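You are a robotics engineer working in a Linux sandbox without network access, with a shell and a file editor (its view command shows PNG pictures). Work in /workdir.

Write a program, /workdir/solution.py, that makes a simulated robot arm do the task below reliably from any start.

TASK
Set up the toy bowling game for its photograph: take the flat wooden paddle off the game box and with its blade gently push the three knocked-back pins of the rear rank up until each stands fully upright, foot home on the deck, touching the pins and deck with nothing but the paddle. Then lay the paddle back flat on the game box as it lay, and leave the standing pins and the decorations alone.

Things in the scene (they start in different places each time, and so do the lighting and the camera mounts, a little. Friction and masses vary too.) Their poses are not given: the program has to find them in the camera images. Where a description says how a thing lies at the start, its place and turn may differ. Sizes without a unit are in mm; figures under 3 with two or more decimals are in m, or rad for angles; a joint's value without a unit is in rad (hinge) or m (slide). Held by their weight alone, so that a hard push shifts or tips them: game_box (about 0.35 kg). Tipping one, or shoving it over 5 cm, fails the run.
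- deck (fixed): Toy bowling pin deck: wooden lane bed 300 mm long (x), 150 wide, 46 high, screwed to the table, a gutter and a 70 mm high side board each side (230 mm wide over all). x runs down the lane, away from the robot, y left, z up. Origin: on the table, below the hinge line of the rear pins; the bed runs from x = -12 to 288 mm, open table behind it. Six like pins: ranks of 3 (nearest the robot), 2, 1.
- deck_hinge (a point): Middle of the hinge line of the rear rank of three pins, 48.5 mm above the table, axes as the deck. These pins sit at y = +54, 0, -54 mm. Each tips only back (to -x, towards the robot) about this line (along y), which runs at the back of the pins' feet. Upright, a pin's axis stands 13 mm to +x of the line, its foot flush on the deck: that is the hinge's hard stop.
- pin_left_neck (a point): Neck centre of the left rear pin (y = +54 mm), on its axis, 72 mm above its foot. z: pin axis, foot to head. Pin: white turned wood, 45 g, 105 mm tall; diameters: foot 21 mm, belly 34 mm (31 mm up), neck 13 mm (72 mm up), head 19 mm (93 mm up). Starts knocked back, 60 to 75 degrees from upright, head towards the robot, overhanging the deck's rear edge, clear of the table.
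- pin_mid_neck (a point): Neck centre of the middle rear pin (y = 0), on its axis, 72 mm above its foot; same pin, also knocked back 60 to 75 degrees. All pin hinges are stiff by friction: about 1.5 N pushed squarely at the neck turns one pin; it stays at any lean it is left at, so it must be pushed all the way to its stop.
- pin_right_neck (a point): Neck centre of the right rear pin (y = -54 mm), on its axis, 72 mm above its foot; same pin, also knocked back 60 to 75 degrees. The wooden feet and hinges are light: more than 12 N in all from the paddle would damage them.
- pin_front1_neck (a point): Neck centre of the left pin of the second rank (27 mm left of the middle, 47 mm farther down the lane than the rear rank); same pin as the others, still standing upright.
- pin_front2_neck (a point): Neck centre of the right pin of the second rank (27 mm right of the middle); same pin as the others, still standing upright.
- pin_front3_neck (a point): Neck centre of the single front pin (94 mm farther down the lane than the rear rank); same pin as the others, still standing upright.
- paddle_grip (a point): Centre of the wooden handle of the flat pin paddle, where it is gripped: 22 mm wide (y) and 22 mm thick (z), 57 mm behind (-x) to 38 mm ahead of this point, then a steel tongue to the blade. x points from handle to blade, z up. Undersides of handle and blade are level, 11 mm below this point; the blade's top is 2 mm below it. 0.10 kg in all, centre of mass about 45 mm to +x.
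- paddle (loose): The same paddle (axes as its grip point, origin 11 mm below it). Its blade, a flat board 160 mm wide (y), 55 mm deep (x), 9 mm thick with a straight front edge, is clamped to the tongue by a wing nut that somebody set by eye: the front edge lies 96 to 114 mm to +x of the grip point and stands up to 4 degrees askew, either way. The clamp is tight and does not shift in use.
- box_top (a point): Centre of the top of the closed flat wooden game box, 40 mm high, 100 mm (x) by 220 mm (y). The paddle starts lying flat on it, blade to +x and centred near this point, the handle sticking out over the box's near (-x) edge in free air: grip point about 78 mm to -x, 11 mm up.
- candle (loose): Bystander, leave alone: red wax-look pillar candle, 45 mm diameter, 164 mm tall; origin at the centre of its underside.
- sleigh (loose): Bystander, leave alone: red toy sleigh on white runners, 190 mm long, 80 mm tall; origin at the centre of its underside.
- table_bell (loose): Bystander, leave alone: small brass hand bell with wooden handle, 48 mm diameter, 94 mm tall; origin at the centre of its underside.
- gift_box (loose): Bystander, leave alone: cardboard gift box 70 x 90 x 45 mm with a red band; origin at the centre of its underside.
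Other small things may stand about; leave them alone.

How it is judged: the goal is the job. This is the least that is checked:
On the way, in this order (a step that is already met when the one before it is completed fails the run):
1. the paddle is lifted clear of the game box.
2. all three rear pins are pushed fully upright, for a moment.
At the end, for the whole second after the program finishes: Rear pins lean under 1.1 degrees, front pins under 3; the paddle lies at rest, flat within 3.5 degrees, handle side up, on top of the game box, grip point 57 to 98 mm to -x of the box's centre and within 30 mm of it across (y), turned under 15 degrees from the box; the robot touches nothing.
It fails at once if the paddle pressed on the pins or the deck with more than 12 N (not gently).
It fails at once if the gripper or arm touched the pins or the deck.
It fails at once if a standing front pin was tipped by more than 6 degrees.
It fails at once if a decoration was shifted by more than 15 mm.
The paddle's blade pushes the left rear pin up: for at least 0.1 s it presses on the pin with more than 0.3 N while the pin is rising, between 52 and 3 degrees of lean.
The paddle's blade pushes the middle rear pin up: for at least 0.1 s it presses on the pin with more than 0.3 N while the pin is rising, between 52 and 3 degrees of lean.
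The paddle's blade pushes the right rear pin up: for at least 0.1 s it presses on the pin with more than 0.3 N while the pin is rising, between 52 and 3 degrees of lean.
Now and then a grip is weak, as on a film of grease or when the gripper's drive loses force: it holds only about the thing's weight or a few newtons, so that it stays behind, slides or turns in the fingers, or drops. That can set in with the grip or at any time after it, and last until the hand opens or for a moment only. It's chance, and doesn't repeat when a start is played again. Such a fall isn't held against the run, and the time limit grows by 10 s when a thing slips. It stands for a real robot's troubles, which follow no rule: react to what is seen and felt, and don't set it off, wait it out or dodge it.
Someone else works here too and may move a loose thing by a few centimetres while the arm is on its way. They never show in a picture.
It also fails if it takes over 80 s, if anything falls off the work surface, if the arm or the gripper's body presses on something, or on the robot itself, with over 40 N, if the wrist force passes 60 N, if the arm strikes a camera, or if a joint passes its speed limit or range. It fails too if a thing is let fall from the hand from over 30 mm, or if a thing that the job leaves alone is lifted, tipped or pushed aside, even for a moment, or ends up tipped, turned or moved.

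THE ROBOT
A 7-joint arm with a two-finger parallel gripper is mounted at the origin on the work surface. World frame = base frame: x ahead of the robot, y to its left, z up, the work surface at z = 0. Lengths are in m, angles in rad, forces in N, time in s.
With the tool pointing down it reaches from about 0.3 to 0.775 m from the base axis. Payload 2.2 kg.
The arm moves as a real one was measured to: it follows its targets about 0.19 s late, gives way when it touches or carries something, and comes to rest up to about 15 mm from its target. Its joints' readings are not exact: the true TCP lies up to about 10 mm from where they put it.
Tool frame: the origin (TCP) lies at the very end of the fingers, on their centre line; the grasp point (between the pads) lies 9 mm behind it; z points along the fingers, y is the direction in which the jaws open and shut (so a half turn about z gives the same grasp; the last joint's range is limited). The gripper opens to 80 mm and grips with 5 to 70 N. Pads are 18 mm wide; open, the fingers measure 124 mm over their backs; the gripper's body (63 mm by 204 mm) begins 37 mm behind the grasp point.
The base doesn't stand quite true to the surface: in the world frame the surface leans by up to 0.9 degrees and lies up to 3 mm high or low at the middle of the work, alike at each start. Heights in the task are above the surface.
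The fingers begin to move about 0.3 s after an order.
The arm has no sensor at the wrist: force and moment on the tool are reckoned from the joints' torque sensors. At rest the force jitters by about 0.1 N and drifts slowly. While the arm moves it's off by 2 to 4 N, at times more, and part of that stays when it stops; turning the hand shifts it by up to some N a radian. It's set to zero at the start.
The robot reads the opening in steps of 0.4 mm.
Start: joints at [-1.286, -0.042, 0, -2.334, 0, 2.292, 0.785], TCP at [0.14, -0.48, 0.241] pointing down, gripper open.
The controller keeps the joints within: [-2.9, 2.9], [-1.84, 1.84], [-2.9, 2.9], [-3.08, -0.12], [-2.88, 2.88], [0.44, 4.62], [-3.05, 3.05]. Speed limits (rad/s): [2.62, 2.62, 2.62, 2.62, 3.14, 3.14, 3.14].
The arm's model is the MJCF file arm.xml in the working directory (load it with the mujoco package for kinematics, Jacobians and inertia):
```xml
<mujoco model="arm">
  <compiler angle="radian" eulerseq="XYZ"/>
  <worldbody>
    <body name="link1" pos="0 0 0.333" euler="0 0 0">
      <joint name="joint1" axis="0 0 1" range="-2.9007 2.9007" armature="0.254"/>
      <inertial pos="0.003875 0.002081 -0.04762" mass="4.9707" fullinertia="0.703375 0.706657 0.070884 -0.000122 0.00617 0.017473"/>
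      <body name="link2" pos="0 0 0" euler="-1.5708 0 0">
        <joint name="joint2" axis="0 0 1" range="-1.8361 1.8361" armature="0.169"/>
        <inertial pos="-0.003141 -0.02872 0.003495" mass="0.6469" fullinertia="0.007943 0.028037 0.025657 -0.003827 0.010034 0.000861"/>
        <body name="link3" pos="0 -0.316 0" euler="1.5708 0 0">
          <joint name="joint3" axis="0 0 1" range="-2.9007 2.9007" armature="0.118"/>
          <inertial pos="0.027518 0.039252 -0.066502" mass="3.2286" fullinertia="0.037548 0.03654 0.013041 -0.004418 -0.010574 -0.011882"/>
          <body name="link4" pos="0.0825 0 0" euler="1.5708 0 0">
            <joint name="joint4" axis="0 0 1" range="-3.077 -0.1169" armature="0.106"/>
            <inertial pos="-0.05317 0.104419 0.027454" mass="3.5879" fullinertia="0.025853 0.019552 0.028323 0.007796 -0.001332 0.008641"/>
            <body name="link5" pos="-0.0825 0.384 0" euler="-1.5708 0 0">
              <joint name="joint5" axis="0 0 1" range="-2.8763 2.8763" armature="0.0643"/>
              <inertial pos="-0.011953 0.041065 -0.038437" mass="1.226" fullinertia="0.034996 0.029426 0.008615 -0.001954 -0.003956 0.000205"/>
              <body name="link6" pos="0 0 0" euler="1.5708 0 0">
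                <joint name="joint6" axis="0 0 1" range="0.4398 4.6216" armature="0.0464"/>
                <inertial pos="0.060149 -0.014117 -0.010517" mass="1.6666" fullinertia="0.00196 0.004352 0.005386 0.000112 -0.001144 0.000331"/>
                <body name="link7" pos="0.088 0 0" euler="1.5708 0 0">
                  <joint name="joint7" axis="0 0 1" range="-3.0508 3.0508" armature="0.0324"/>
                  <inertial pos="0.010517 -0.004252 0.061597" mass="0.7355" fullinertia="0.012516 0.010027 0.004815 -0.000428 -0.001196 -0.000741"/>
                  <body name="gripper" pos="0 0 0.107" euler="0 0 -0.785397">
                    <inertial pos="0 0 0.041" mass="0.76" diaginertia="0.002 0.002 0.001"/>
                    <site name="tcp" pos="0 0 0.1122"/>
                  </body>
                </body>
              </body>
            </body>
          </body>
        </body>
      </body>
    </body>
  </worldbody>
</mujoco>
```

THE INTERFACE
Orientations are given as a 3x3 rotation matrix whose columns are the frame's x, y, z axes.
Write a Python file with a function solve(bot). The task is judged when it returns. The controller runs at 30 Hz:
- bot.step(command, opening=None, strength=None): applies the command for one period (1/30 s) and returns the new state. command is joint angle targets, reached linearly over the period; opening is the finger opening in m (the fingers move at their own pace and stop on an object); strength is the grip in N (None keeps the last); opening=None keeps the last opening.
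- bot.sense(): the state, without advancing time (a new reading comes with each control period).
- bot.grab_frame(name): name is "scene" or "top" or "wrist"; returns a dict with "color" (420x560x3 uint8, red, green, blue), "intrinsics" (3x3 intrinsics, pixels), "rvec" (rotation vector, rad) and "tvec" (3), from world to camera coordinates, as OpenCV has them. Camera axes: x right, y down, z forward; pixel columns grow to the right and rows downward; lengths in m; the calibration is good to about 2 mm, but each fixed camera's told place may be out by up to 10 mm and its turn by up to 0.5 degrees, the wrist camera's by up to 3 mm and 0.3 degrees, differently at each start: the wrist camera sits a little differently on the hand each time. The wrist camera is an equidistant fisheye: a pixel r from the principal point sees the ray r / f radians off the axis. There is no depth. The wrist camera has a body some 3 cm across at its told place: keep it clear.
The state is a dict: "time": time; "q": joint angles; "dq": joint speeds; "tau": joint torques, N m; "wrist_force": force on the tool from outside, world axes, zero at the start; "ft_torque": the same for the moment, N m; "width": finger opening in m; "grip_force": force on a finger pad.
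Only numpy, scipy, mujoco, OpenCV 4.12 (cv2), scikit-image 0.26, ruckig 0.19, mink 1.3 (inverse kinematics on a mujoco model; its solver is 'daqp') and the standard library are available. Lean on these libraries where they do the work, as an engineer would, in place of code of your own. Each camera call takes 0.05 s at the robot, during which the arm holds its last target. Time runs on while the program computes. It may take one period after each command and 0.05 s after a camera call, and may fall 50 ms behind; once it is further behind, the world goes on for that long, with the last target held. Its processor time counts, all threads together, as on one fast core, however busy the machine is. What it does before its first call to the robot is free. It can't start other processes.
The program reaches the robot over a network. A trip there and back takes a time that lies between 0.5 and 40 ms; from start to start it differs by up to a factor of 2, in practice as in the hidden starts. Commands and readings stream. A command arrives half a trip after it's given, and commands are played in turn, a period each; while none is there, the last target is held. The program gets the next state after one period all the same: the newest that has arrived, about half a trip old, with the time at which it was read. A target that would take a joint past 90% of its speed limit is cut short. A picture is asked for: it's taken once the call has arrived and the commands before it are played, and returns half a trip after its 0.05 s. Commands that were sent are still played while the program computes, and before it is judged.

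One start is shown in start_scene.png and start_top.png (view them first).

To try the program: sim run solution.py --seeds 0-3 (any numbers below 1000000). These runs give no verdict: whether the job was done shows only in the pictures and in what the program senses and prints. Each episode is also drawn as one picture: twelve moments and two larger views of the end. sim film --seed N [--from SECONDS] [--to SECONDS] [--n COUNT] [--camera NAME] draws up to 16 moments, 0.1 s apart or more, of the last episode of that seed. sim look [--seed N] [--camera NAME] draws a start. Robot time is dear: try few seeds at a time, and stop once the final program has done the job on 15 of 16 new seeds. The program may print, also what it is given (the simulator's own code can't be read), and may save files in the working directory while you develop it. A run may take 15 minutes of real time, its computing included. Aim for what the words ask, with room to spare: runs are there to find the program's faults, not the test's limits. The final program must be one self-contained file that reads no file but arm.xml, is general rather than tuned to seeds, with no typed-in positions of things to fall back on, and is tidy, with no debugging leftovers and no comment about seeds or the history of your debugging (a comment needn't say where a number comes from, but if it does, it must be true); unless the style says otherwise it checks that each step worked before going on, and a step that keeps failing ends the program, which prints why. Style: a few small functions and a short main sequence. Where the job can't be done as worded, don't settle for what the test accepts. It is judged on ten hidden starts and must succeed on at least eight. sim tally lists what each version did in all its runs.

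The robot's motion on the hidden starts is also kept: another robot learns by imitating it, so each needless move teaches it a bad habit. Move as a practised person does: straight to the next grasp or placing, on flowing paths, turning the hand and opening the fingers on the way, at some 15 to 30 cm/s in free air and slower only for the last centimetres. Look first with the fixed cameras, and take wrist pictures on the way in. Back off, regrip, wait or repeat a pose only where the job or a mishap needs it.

View /workdir/start_scene.png

View /workdir/start_top.png

```bash
cd /workdir; ls -la; sim --help; sim run --help; sim look --help; sim film --help; nproc; python -V
```

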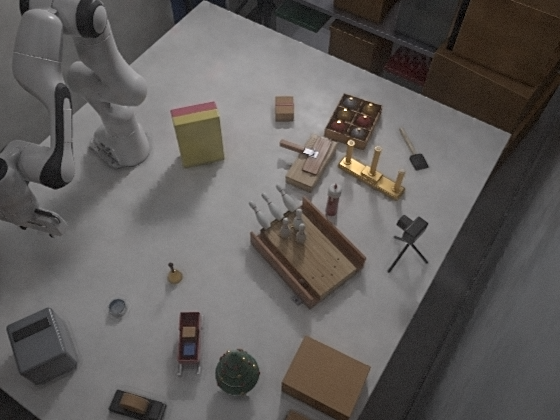

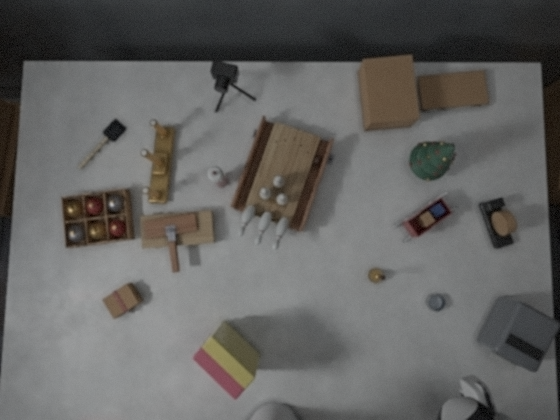

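```text
total 636
drwxr-xr-x  3 agent agent   4096 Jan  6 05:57 .
drwxr-xr-x 23 root  root    4096 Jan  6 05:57 ..
-rw-r--r--  1 agent agent   2539 Jan  1  1970 arm.xml
drwxr-xr-x  2 agent agent   4096 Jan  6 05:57 pics
-rw-r--r--  1 agent agent 332818 Jan  1  1970 start_scene.png
-rw-r--r--  1 agent agent 295353 Jan  1  1970 start_top.png
usage: sim [-h] {run,look,film,tally} ...

positional arguments:
  {run,look,film,tally}

options:
  -h, --help            show this help message and exit
usage: sim run [-h] [--seeds SEEDS] [--film] program

positional arguments:
  program

options:
  -h, --help     show this help message and exit
  --seeds SEEDS
  --film
usage: sim look [-h] [--seed SEED] [--camera CAMERA]

options:
  -h, --help       show this help message and exit
  --seed SEED
  --camera CAMERA
usage: sim film [-h] [--seed SEED] [--from START] [--to STOP] [--n N]
                [--camera CAMERA]

options:
  -h, --help       show this help message and exit
  --seed SEED
  --from START
  --to STOP
  --n N
  --camera CAMERA
4
Python 3.13.15
```

```bash
cd /workdir; for s in 1 2 3; do sim look --seed $s; done; sim look --seed 1 --camera wrist; ls pics; sim tally
```

```text
picture: /workdir/pics/look_1.png
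picture: /workdir/pics/look_2.png
picture: /workdir/pics/look_3.png
picture: /workdir/pics/look_4.png
look_1.png
look_2.png
look_3.png
look_4.png
no runs yet
```

View /workdir/pics/look_1.png

View /workdir/pics/look_2.png

View /workdir/pics/look_3.png

View /workdir/pics/look_4.png

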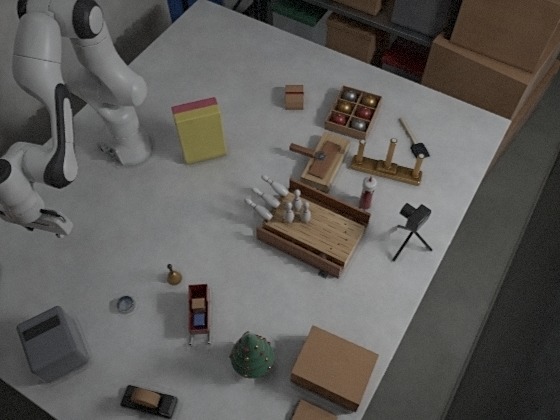

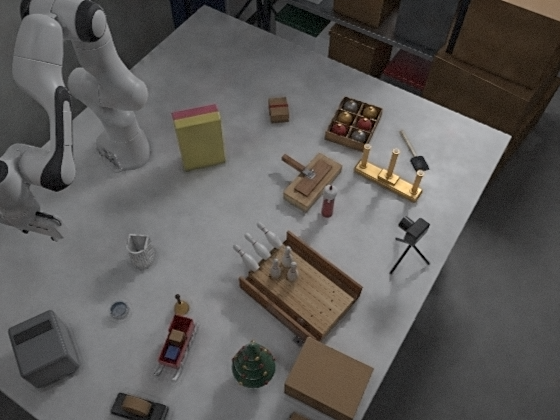

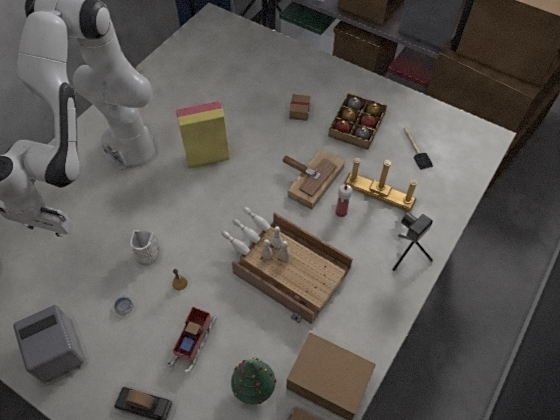

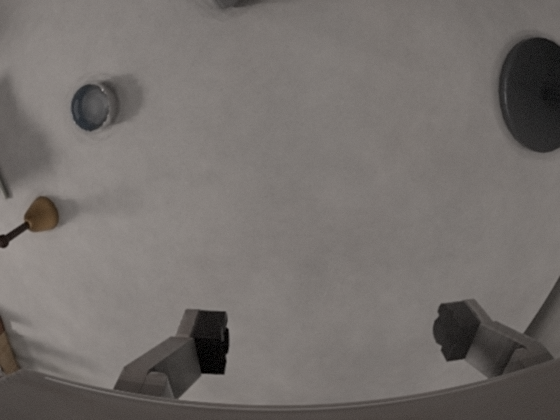

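```bash
cd /workdir; mkdir -p dev data; cat > dev/cap.py <<'E'
import numpy as np, pickle, glob
def solve(bot):
    d={n:bot.grab_frame(n) for n in ("scene","top","wrist")}
    d['state']=bot.sense()
    import hashlib
    h=hashlib.md5(d['top']['color'].tobytes()).hexdigest()[:6]
    pickle.dump(d,open(f'/workdir/data/cap_{h}.pkl','wb'))
    print(h)
    np.set_printoptions(precision=4,suppress=True)
    import cv2
    for n in ("scene","top","wrist"):
        R=cv2.Rodrigues(np.array(d[n]['rvec']))[0]
        print(n,d[n]['intrinsics'].ravel(),-R.T@d[n]['tvec'],R[2])
    print(d['state'])
E
time sim run dev/cap.py --seeds 0-7; ls data pics
```

```text
seed 0: ran (1.5 s)
  peaks (forces smoothed over 0.04 s; joint_speed as a share of its limit): {'wrist_N': 0.06, 'joint_speed': 0.0}
  printed:
    459254
    scene [540.3608   0.     277.8555   0.     540.3608 217.3188   0.       0.
       1.    ] [ 1.1577 -0.8044  1.5562] [-0.3099  0.4551 -0.8348]
    top [397.5604   0.     273.8349   0.     397.5604 209.9523   0.       0.
       1.    ] [ 0.5307 -0.0065  1.2499] [ 0.0856 -0.003  -0.9963]
    wrist [325.1923   0.     277.9548   0.     325.1923 212.5691   0.       0.
       1.    ] [ 0.1851 -0.5467  0.3319] [-0.0997  0.3427 -0.9341]
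    {'time': 0.1917, 'q': array([-1.2861, -0.0419,  0.0001, -2.3375,  0.    ,  2.2925,  0.7854]), 'dq': array([ 0.0012,  0.001 , -0.0024,  0.0001,  0.0023, -0.0012, -0.0017]), 'tau': array([  0.2483, -27.0927,   0.211 ,  21.1352,   0.4707,   2.3991,
             0.0393]), 'wrist_force': array([-0.0038,  0.0181,  0.0615]), 'ft_torque': array([ 0.0005, -0.0047,  0.006 ]), 'grip_force': 0.0, 'width': 0.08034}
seed 1: ran (1.48 s)
  peaks (forces smoothed over 0.04 s; joint_speed as a share of its limit): {'wrist_N': 0.06, 'joint_speed': 0.0}
  printed:
    87b84e
    scene [540.3608   0.     277.8555   0.     540.3608 217.3188   0.       0.
       1.    ] [ 1.1436 -0.7825  1.5528] [-0.2876  0.4428 -0.8492]
    top [397.5604   0.     273.8349   0.     397.5604 209.9523   0.       0.
       1.    ] [0.5249 0.0156 1.2285] [ 0.0894 -0.0259 -0.9957]
    wrist [325.1923   0.     277.9548   0.     325.1923 212.5691   0.       0.
       1.    ] [ 0.1851 -0.5467  0.3319] [-0.0997  0.3427 -0.9341]
    {'time': 0.1833, 'q': array([-1.2861, -0.0419,  0.0001, -2.3375, -0.    ,  2.2925,  0.7854]), 'dq': array([-0.0021,  0.0007, -0.0007,  0.0007,  0.0005,  0.0008, -0.0001]), 'tau': array([  0.2577, -27.1298,   0.222 ,  21.1719,   0.4764,   2.4096,
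             0.0315]), 'wrist_force': array([-0.0165,  0.0383,  0.0077]), 'ft_torque': array([0.0068, 0.0037, 0.0012]), 'grip_force': 0.0, 'width': 0.08034}
seed 2: ran (1.57 s, 0.07 s of it while the program computed)
  peaks (forces smoothed over 0.04 s; joint_speed as a share of its limit): {'wrist_N': 0.06, 'joint_speed': 0.0}
  printed:
    2359d1
    scene [540.3608   0.     277.8555   0.     540.3608 217.3188   0.       0.
       1.    ] [ 1.1289 -0.775   1.5468] [-0.2924  0.4606 -0.8381]
    top [397.5604   0.     273.8349   0.     397.5604 209.9523   0.       0.
       1.    ] [ 0.5263 -0.0149  1.2344] [ 0.0841  0.0271 -0.9961]
    wrist [325.1923   0.     277.9548   0.     325.1923 212.5691   0.       0.
       1.    ] [ 0.1851 -0.5467  0.3319] [-0.0997  0.3427 -0.9341]
    {'time': 0.1917, 'q': array([-1.2861, -0.0419,  0.0001, -2.3375, -0.    ,  2.2925,  0.7854]), 'dq': array([-0.0018,  0.0019, -0.    ,  0.0009, -0.0016,  0.0017, -0.0017]), 'tau': array([  0.2774, -27.1473,   0.2386,  21.164 ,   0.4678,   2.3995,
             0.0351]), 'wrist_force': array([ 0.0183, -0.0779, -0.0598]), 'ft_torque': array([0.0077, 0.0006, 0.0078]), 'grip_force': 0.0, 'width': 0.08034}
seed 3: ran (1.51 s)
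  peaks (forces smoothed over 0.04 s; joint_speed as a share of its limit): {'wrist_N': 0.06, 'joint_speed': 0.0}
  printed:
    e99036
    scene [540.3608   0.     277.8555   0.     540.3608 217.3188   0.       0.
       1.    ] [ 1.1472 -0.7743  1.5476] [-0.3006  0.4437 -0.8443]
    top [397.5604   0.     273.8349   0.     397.5604 209.9523   0.       0.
       1.    ] [ 0.555  -0.018   1.2662] [ 0.0454 -0.0008 -0.999 ]
    wrist [325.1923   0.     277.9548   0.     325.1923 212.5691   0.       0.
       1.    ] [ 0.1851 -0.5467  0.3319] [-0.0997  0.3427 -0.9341]
    {'time': 0.2, 'q': array([-1.2861, -0.0419,  0.0001, -2.3375, -0.    ,  2.2925,  0.7854]), 'dq': array([ 0.0005, -0.0029, -0.0029, -0.001 , -0.0003,  0.0001, -0.0007]), 'tau': array([  0.3129, -27.0952,   0.2861,  21.1725,   0.4696,   2.3901,
             0.0341]), 'wrist_force': array([-0.1401, -0.0306,  0.0338]), 'ft_torque': array([-0.0001,  0.0148, -0.0087]), 'grip_force': 0.0, 'width': 0.08034}
seed 4: ran (1.48 s)
  peaks (forces smoothed over 0.04 s; joint_speed as a share of its limit): {'wrist_N': 0.06, 'joint_speed': 0.0}
  printed:
    54e885
    scene [540.3608   0.     277.8555   0.     540.3608 217.3188   0.       0.
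       1.    ] [ 1.1703 -0.7849  1.5452] [-0.3337  0.4477 -0.8296]
    top [397.5604   0.     273.8349   0.     397.5604 209.9523   0.       0.
       1.    ] [ 0.5426 -0.014   1.2505] [ 0.0846 -0.004  -0.9964]
    wrist [325.1923   0.     277.9548   0.     325.1923 212.5691   0.       0.
       1.    ] [ 0.1851 -0.5467  0.3319] [-0.0997  0.3427 -0.9341]
    {'time': 0.1833, 'q': array([-1.2861, -0.0419,  0.0001, -2.3375, -0.    ,  2.2925,  0.7854]), 'dq': array([ 0.0009, -0.0005, -0.0012, -0.0004, -0.0011,  0.0007,  0.0008]), 'tau': array([  0.2054, -27.0845,   0.164 ,  21.125 ,   0.457 ,   2.3809,
             0.0475]), 'wrist_force': array([ 0.1316, -0.012 ,  0.0708]), 'ft_torque': array([-0.0101, -0.0072,  0.0024]), 'grip_force': 0.0, 'width': 0.08034}
seed 5: ran (1.49 s)
  peaks (forces smoothed over 0.04 s; joint_speed as a share of its limit): {'wrist_N': 0.06, 'joint_speed': 0.0}
  printed:
    3041c5
    scene [540.3608   0.     277.8555   0.     540.3608 217.3188   0.       0.
       1.    ] [ 1.1718 -0.7808  1.5509] [-0.3117  0.4434 -0.8404]
    top [397.5604   0.     273.8349   0.     397.5604 209.9523   0.       0.
       1.    ] [ 0.5311 -0.0065  1.2595] [ 0.0767 -0.0113 -0.997 ]
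    wrist [325.1923   0.     277.9548   0.     325.1923 212.5691   0.       0.
       1.    ] [ 0.1851 -0.5467  0.3319] [-0.0997  0.3427 -0.9341]
    {'time': 0.1833, 'q': array([-1.2861, -0.0419,  0.0001, -2.3375, -0.    ,  2.2925,  0.7854]), 'dq': array([-0.0003,  0.0009,  0.0001,  0.0007, -0.0005,  0.0012, -0.0001]), 'tau': array([  0.2644, -27.0671,   0.2269,  21.0991,   0.4689,   2.3656,
             0.021 ]), 'wrist_force': array([ 0.0075, -0.0947,  0.0416]), 'ft_torque': array([-0.0197,  0.0071, -0.0067]), 'grip_force': 0.0, 'width': 0.08034}
seed 6: ran (1.48 s)
  peaks (forces smoothed over 0.04 s; joint_speed as a share of its limit): {'wrist_N': 0.06, 'joint_speed': 0.0}
  printed:
    c0963b
    scene [540.3608   0.     277.8555   0.     540.3608 217.3188   0.       0.
       1.    ] [ 1.1608 -0.7731  1.5604] [-0.3143  0.4393 -0.8416]
    top [397.5604   0.     273.8349   0.     397.5604 209.9523   0.       0.
       1.    ] [ 0.5209 -0.0007  1.2291] [ 0.1052 -0.0174 -0.9943]
    wrist [325.1923   0.     277.9548   0.     325.1923 212.5691   0.       0.
       1.    ] [ 0.1851 -0.5467  0.3319] [-0.0997  0.3427 -0.9341]
    {'time': 0.1833, 'q': array([-1.2861, -0.0419,  0.0001, -2.3375,  0.    ,  2.2925,  0.7854]), 'dq': array([ 0.0013, -0.0003,  0.0011,  0.003 , -0.0001,  0.002 , -0.0007]), 'tau': array([  0.249 , -27.0713,   0.2014,  21.0998,   0.4905,   2.3826,
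             0.0376]), 'wrist_force': array([-0.0182, -0.0199,  0.1016]), 'ft_torque': array([-0.0076,  0.013 ,  0.0204]), 'grip_force': 0.0, 'width': 0.08034}
seed 7: ran (1.5 s)
  peaks (forces smoothed over 0.04 s; joint_speed as a share of its limit): {'wrist_N': 0.06, 'joint_speed': 0.0}
  printed:
    b0fc5f
    scene [540.3608   0.     277.8555   0.     540.3608 217.3188   0.       0.
       1.    ] [ 1.1316 -0.7948  1.529 ] [-0.294   0.4574 -0.8393]
    top [397.5604   0.     273.8349   0.     397.5604 209.9523   0.       0.
       1.    ] [ 0.5088 -0.0072  1.2383] [ 0.1053  0.0123 -0.9944]
    wrist [325.1923   0.     277.9548   0.     325.1923 212.5691   0.       0.
       1.    ] [ 0.1851 -0.5467  0.3319] [-0.0997  0.3427 -0.9341]
    {'time': 0.1917, 'q': array([-1.2861, -0.0419,  0.0001, -2.3375,  0.    ,  2.2925,  0.7854]), 'dq': array([ 0.0021,  0.0002, -0.0002, -0.0013,  0.0003,  0.0011, -0.0018]), 'tau': array([  0.2474, -27.1281,   0.2222,  21.2098,   0.4715,   2.4287,
             0.0289]), 'wrist_force': array([-0.1044,  0.1259, -0.0224]), 'ft_torque': array([0.0156, 0.0145, 0.0053]), 'grip_force': 0.0, 'width': 0.08034}
8 run
data:
cap_2359d1.pkl
cap_3041c5.pkl
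cap_459254.pkl
cap_54e885.pkl
cap_87b84e.pkl
cap_b0fc5f.pkl
cap_c0963b.pkl
cap_e99036.pkl

pics:
look_1.png
look_2.png
look_3.png
look_4.png

real	0m22.448s
user	0m0.054s
sys	0m0.008s
```

```bash
cd /workdir; i=0; for h in 459254 87b84e 2359d1 e99036 54e885 3041c5 c0963b b0fc5f; do mv data/cap_$h.pkl data/cap$i.pkl; i=$((i+1)); done
cat > dev/v.py <<'E'
import pickle,cv2,numpy as np
ims=[];ims2=[];full=[]
for i in range(8):
    d=pickle.load(open(f'data/cap{i}.pkl','rb'))
    full.append(d['top']['color'][...,::-1])
    ims.append(cv2.resize(d['top']['color'][90:300,110:390,::-1],None,fx=3,fy=3,interpolation=cv2.INTER_CUBIC))
    ims2.append(cv2.resize(d['scene']['color'][120:350,200:400,::-1],None,fx=4,fy=4,interpolation=cv2.INTER_CUBIC))
g=lambda L,n:np.vstack([np.hstack(L[i:i+n]) for i in range(0,len(L),n)])
cv2.imwrite('pics/a.png',cv2.convertScaleAbs(g(ims[:4],2),alpha=1.5));cv2.imwrite('pics/b.png',cv2.convertScaleAbs(g(ims2[:4],2),alpha=1.5));cv2.imwrite('pics/c.png',g(full+full[:1],3))
E
python dev/v.py
```

View /workdir/pics/a.png

View /workdir/pics/b.png

View /workdir/pics/c.png

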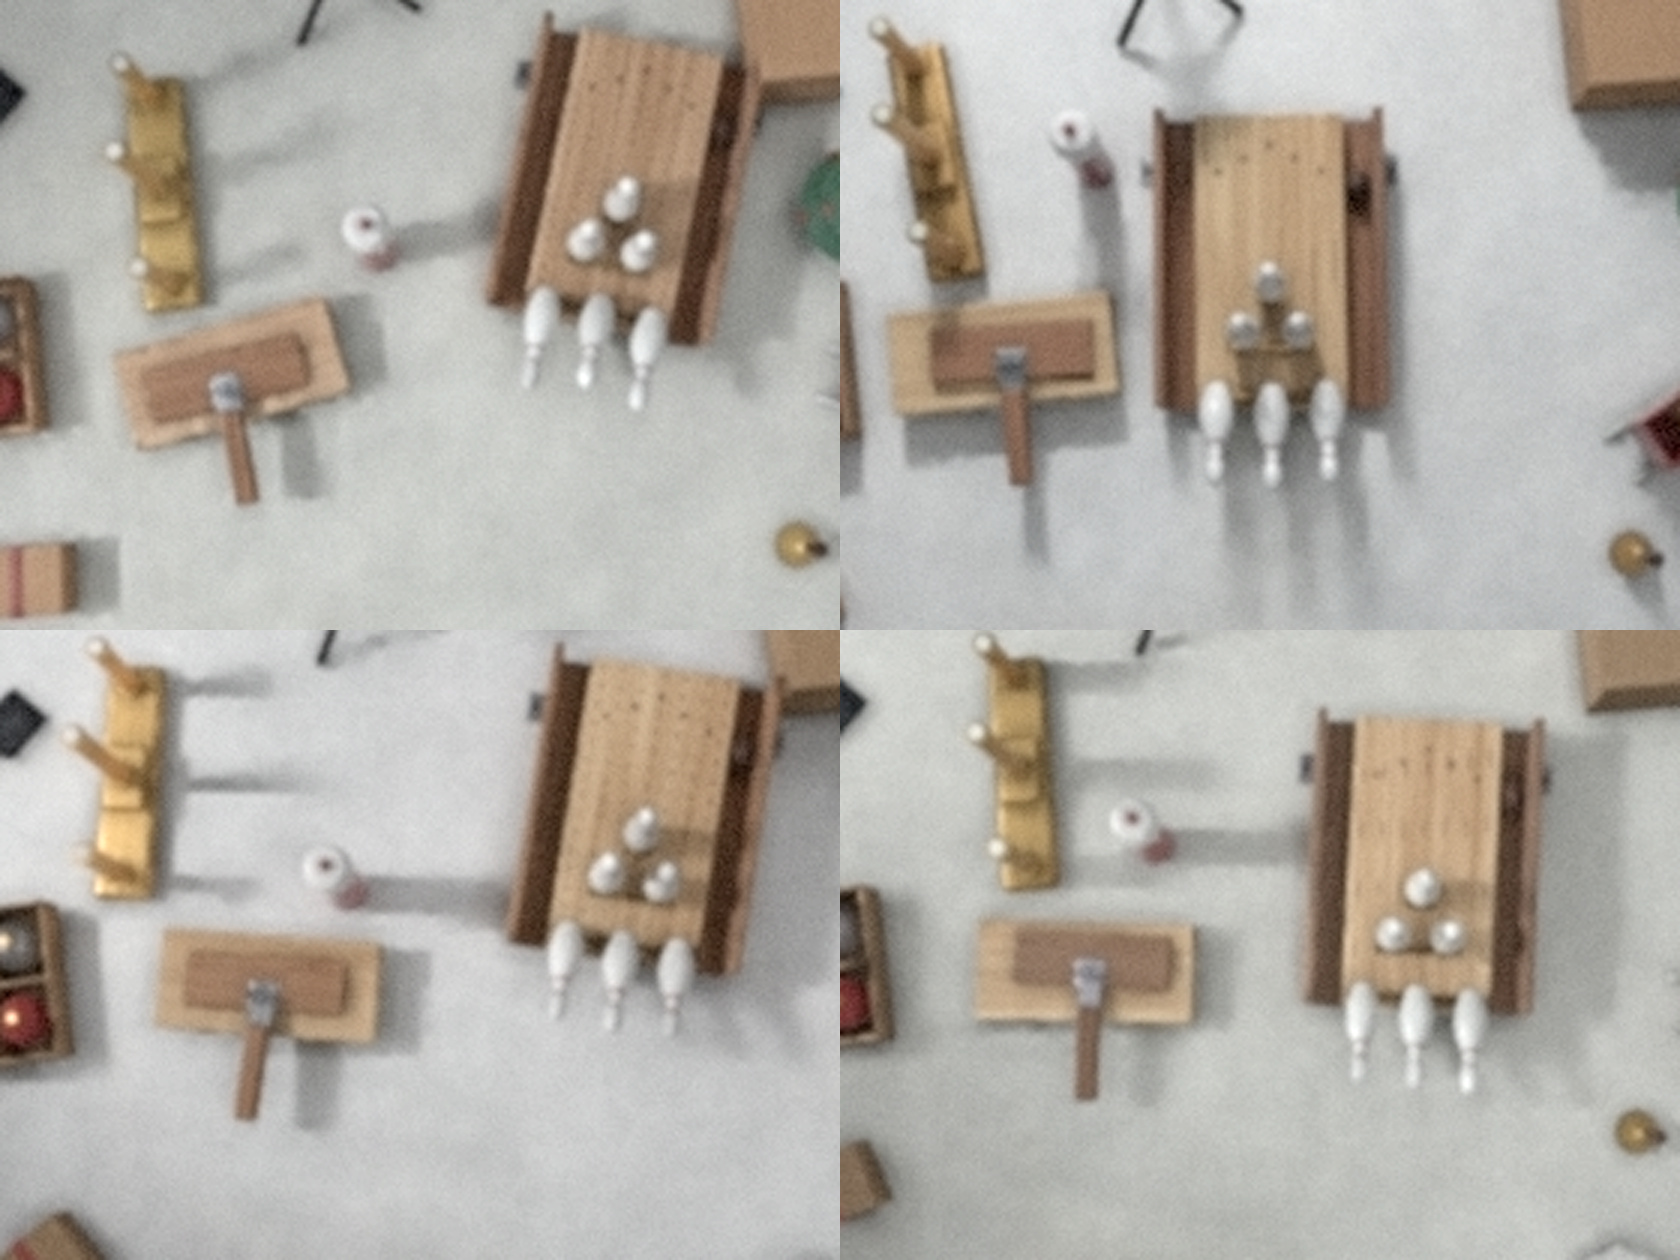

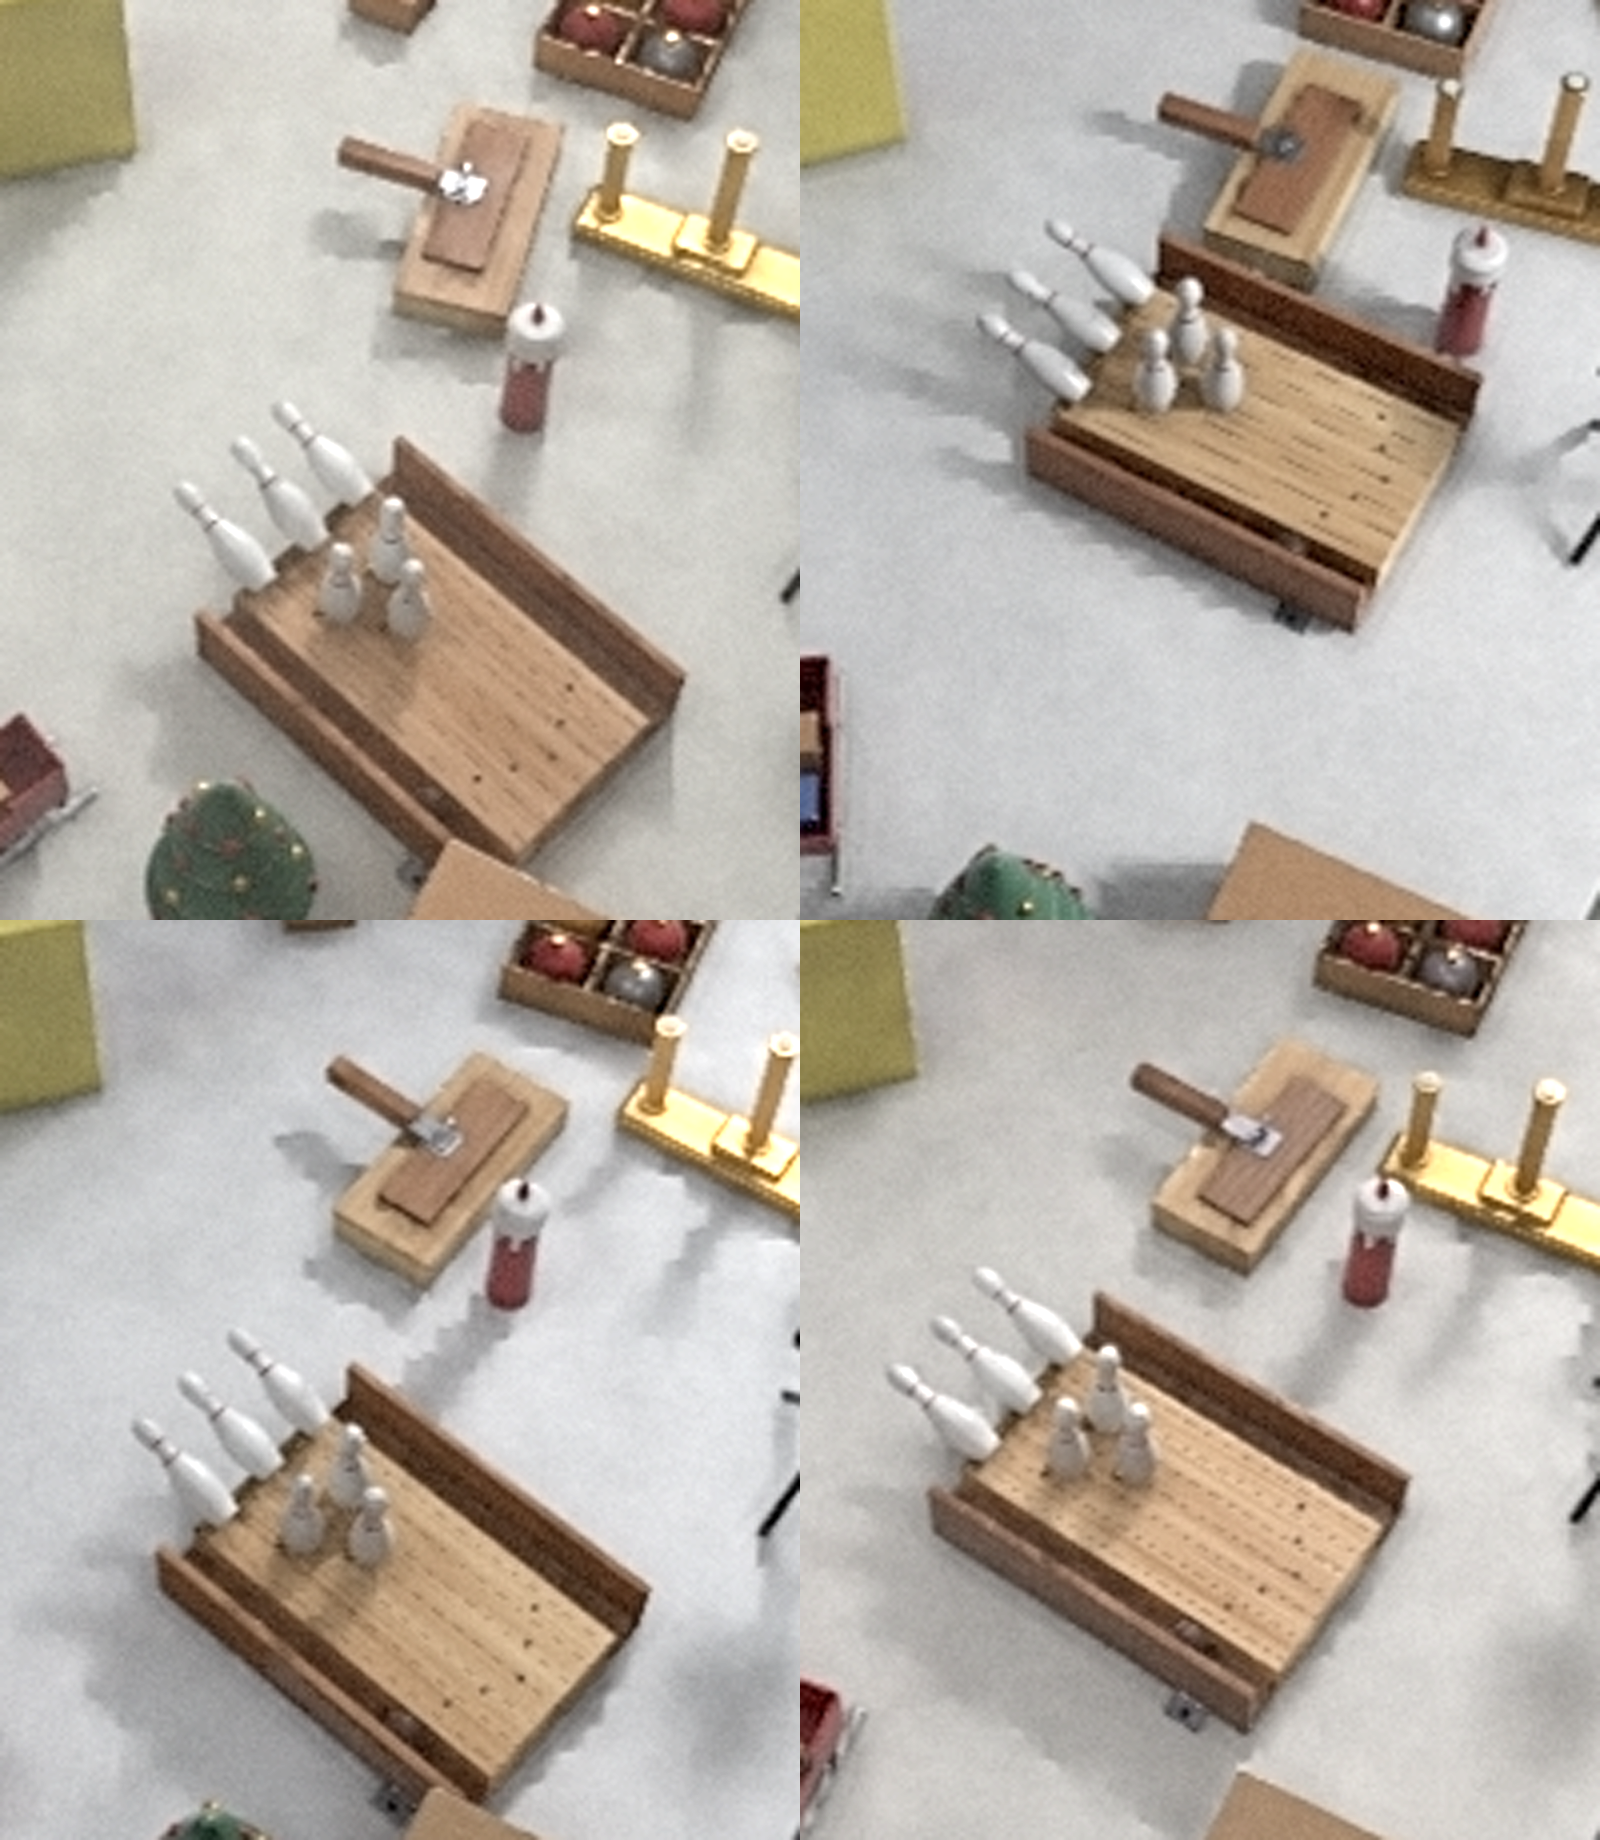

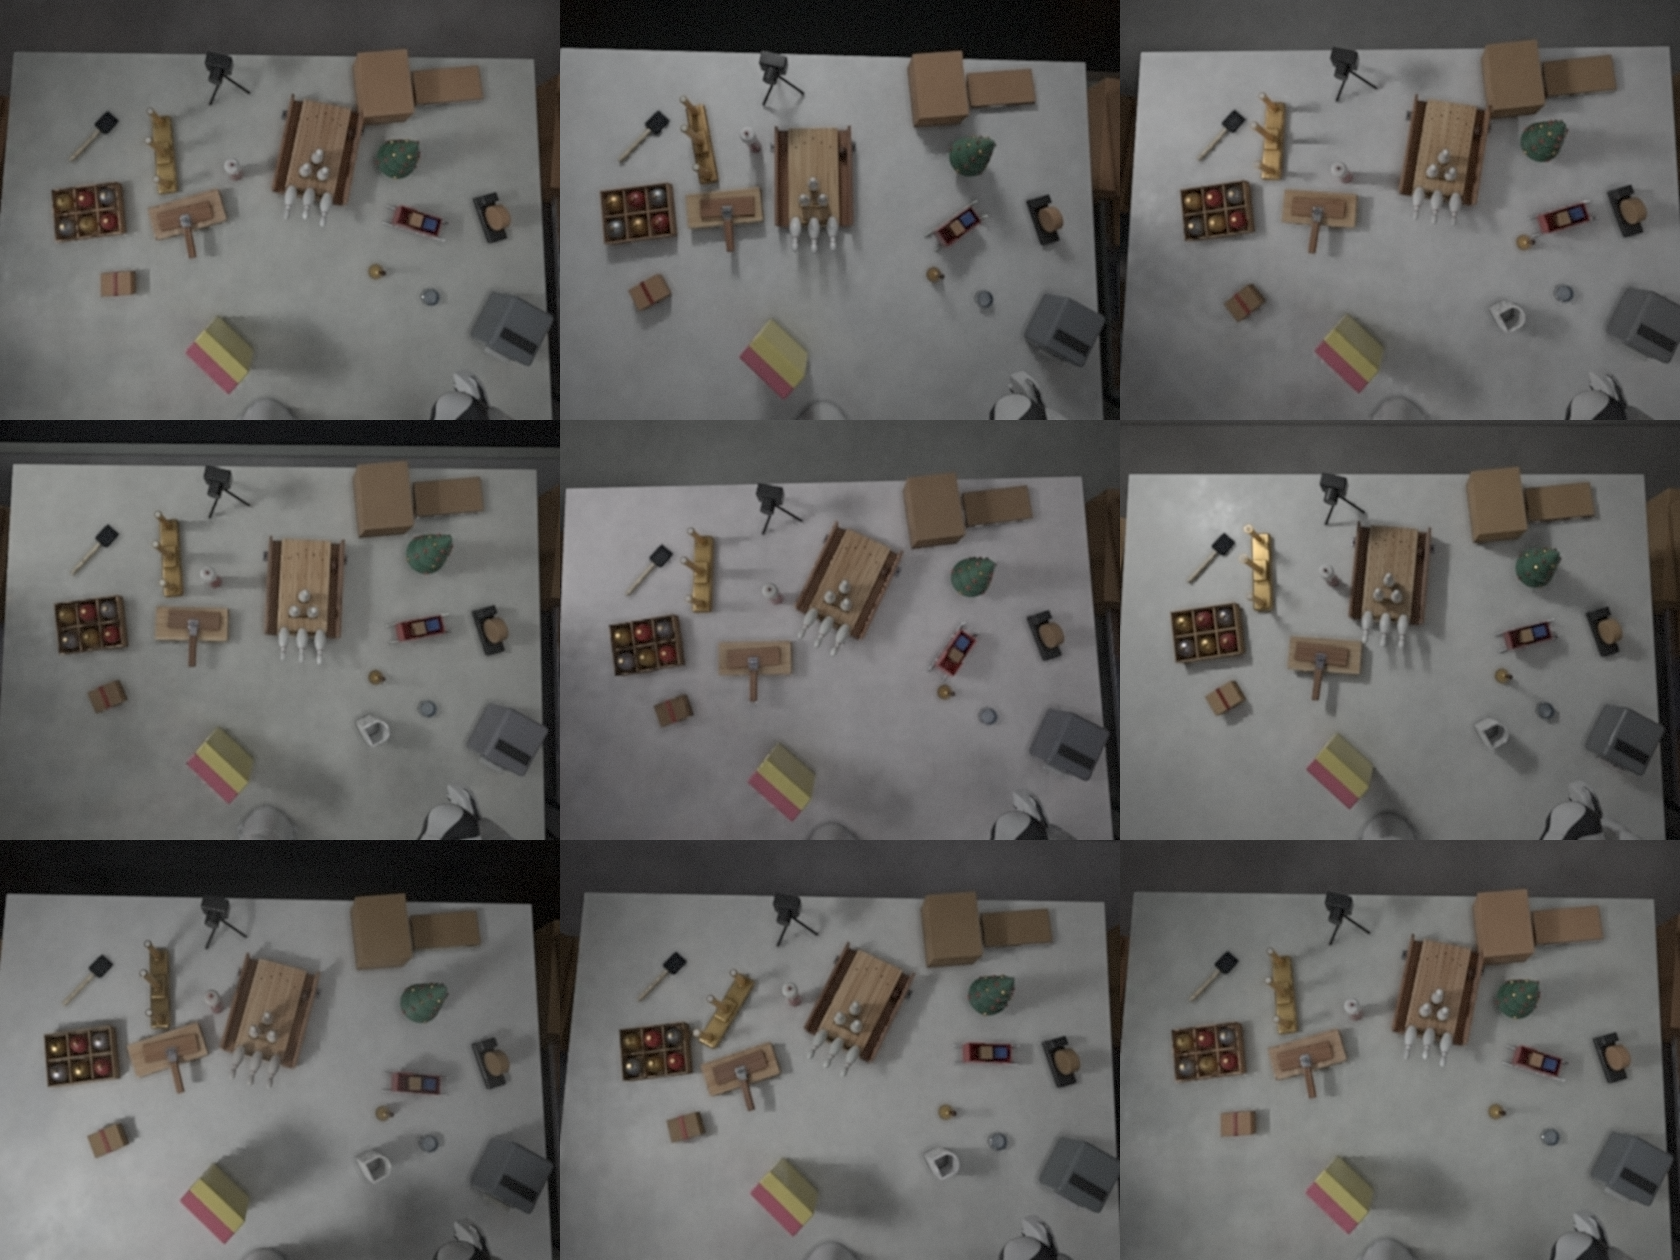

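```bash
cd /workdir; cat > dev/g.py <<'E'
import pickle,cv2,numpy as np,mujoco
np.set_printoptions(precision=4,suppress=True)
d=pickle.load(open('data/cap1.pkl','rb'))
m=mujoco.MjModel.from_xml_path('arm.xml');D=mujoco.MjData(m);D.qpos[:]=d['state']['q'];mujoco.mj_forward(m,D)
Rt=D.site_xmat[0].reshape(3,3);pt=D.site_xpos[0];print(Rt,pt)
R=cv2.Rodrigues(np.array(d['wrist']['rvec']))[0];c=-R.T@d['wrist']['tvec']
print(Rt.T@(c-pt),'\n',Rt.T@R.T, d['wrist'].keys())
def ray(n,u,v,z):
    R=cv2.Rodrigues(np.array(d[n]['rvec']))[0];c=-R.T@d[n]['tvec'];r=R.T@np.linalg.solve(d[n]['intrinsics'],[u,v,1]);return c+r*(z-c[2])/r[2]
print(ray('scene',186,163,0),ray('scene',227,155,0))
for z in (.18,.2,.22,.24,.26): print(z,ray('scene',175,113,z),ray('scene',217,104,z),ray('scene',172,106,z),ray('top',181,361,z),ray('top',222,397,z))
print(ray('top',170,250,.05),ray('top',255,230,.046))
E
python dev/g.py
```

```text
[[ 0.281  -0.9597 -0.0009]
 [-0.9597 -0.281   0.003 ]
 [-0.0031 -0.     -1.    ]] [ 0.1401 -0.4786  0.2399]
[ 0.0777 -0.0241 -0.0922] 
 [[-0.0005 -0.9352 -0.354 ]
 [ 1.     -0.0004 -0.0006]
 [ 0.0004 -0.354   0.9352]] dict_keys(['color', 'intrinsics', 'rvec', 'tvec'])
[0.211  0.0545 0.    ] [0.3184 0.1607 0.    ]
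0.18 [0.1583 0.1113 0.18  ] [0.2585 0.2185 0.18  ] [0.1297 0.1319 0.18  ] [0.2289 0.2191 0.18  ] [0.1411 0.1127 0.18  ]
0.2 [0.1727 0.0983 0.2   ] [0.2714 0.2039 0.2   ] [0.1445 0.1186 0.2   ] [0.2345 0.2152 0.2   ] [0.1484 0.1108 0.2   ]
0.22 [0.187  0.0853 0.22  ] [0.2843 0.1893 0.22  ] [0.1593 0.1053 0.22  ] [0.2402 0.2113 0.22  ] [0.1557 0.109  0.22  ]
0.24 [0.2014 0.0722 0.24  ] [0.2971 0.1748 0.24  ] [0.1741 0.092  0.24  ] [0.2458 0.2074 0.24  ] [0.163  0.1071 0.24  ]
0.26 [0.2158 0.0592 0.26  ] [0.31   0.1602 0.26  ] [0.1888 0.0786 0.26  ] [0.2515 0.2036 0.26  ] [0.1704 0.1053 0.26  ]
[0.5077 0.2875 0.05  ] [0.5703 0.0399 0.046 ]
```

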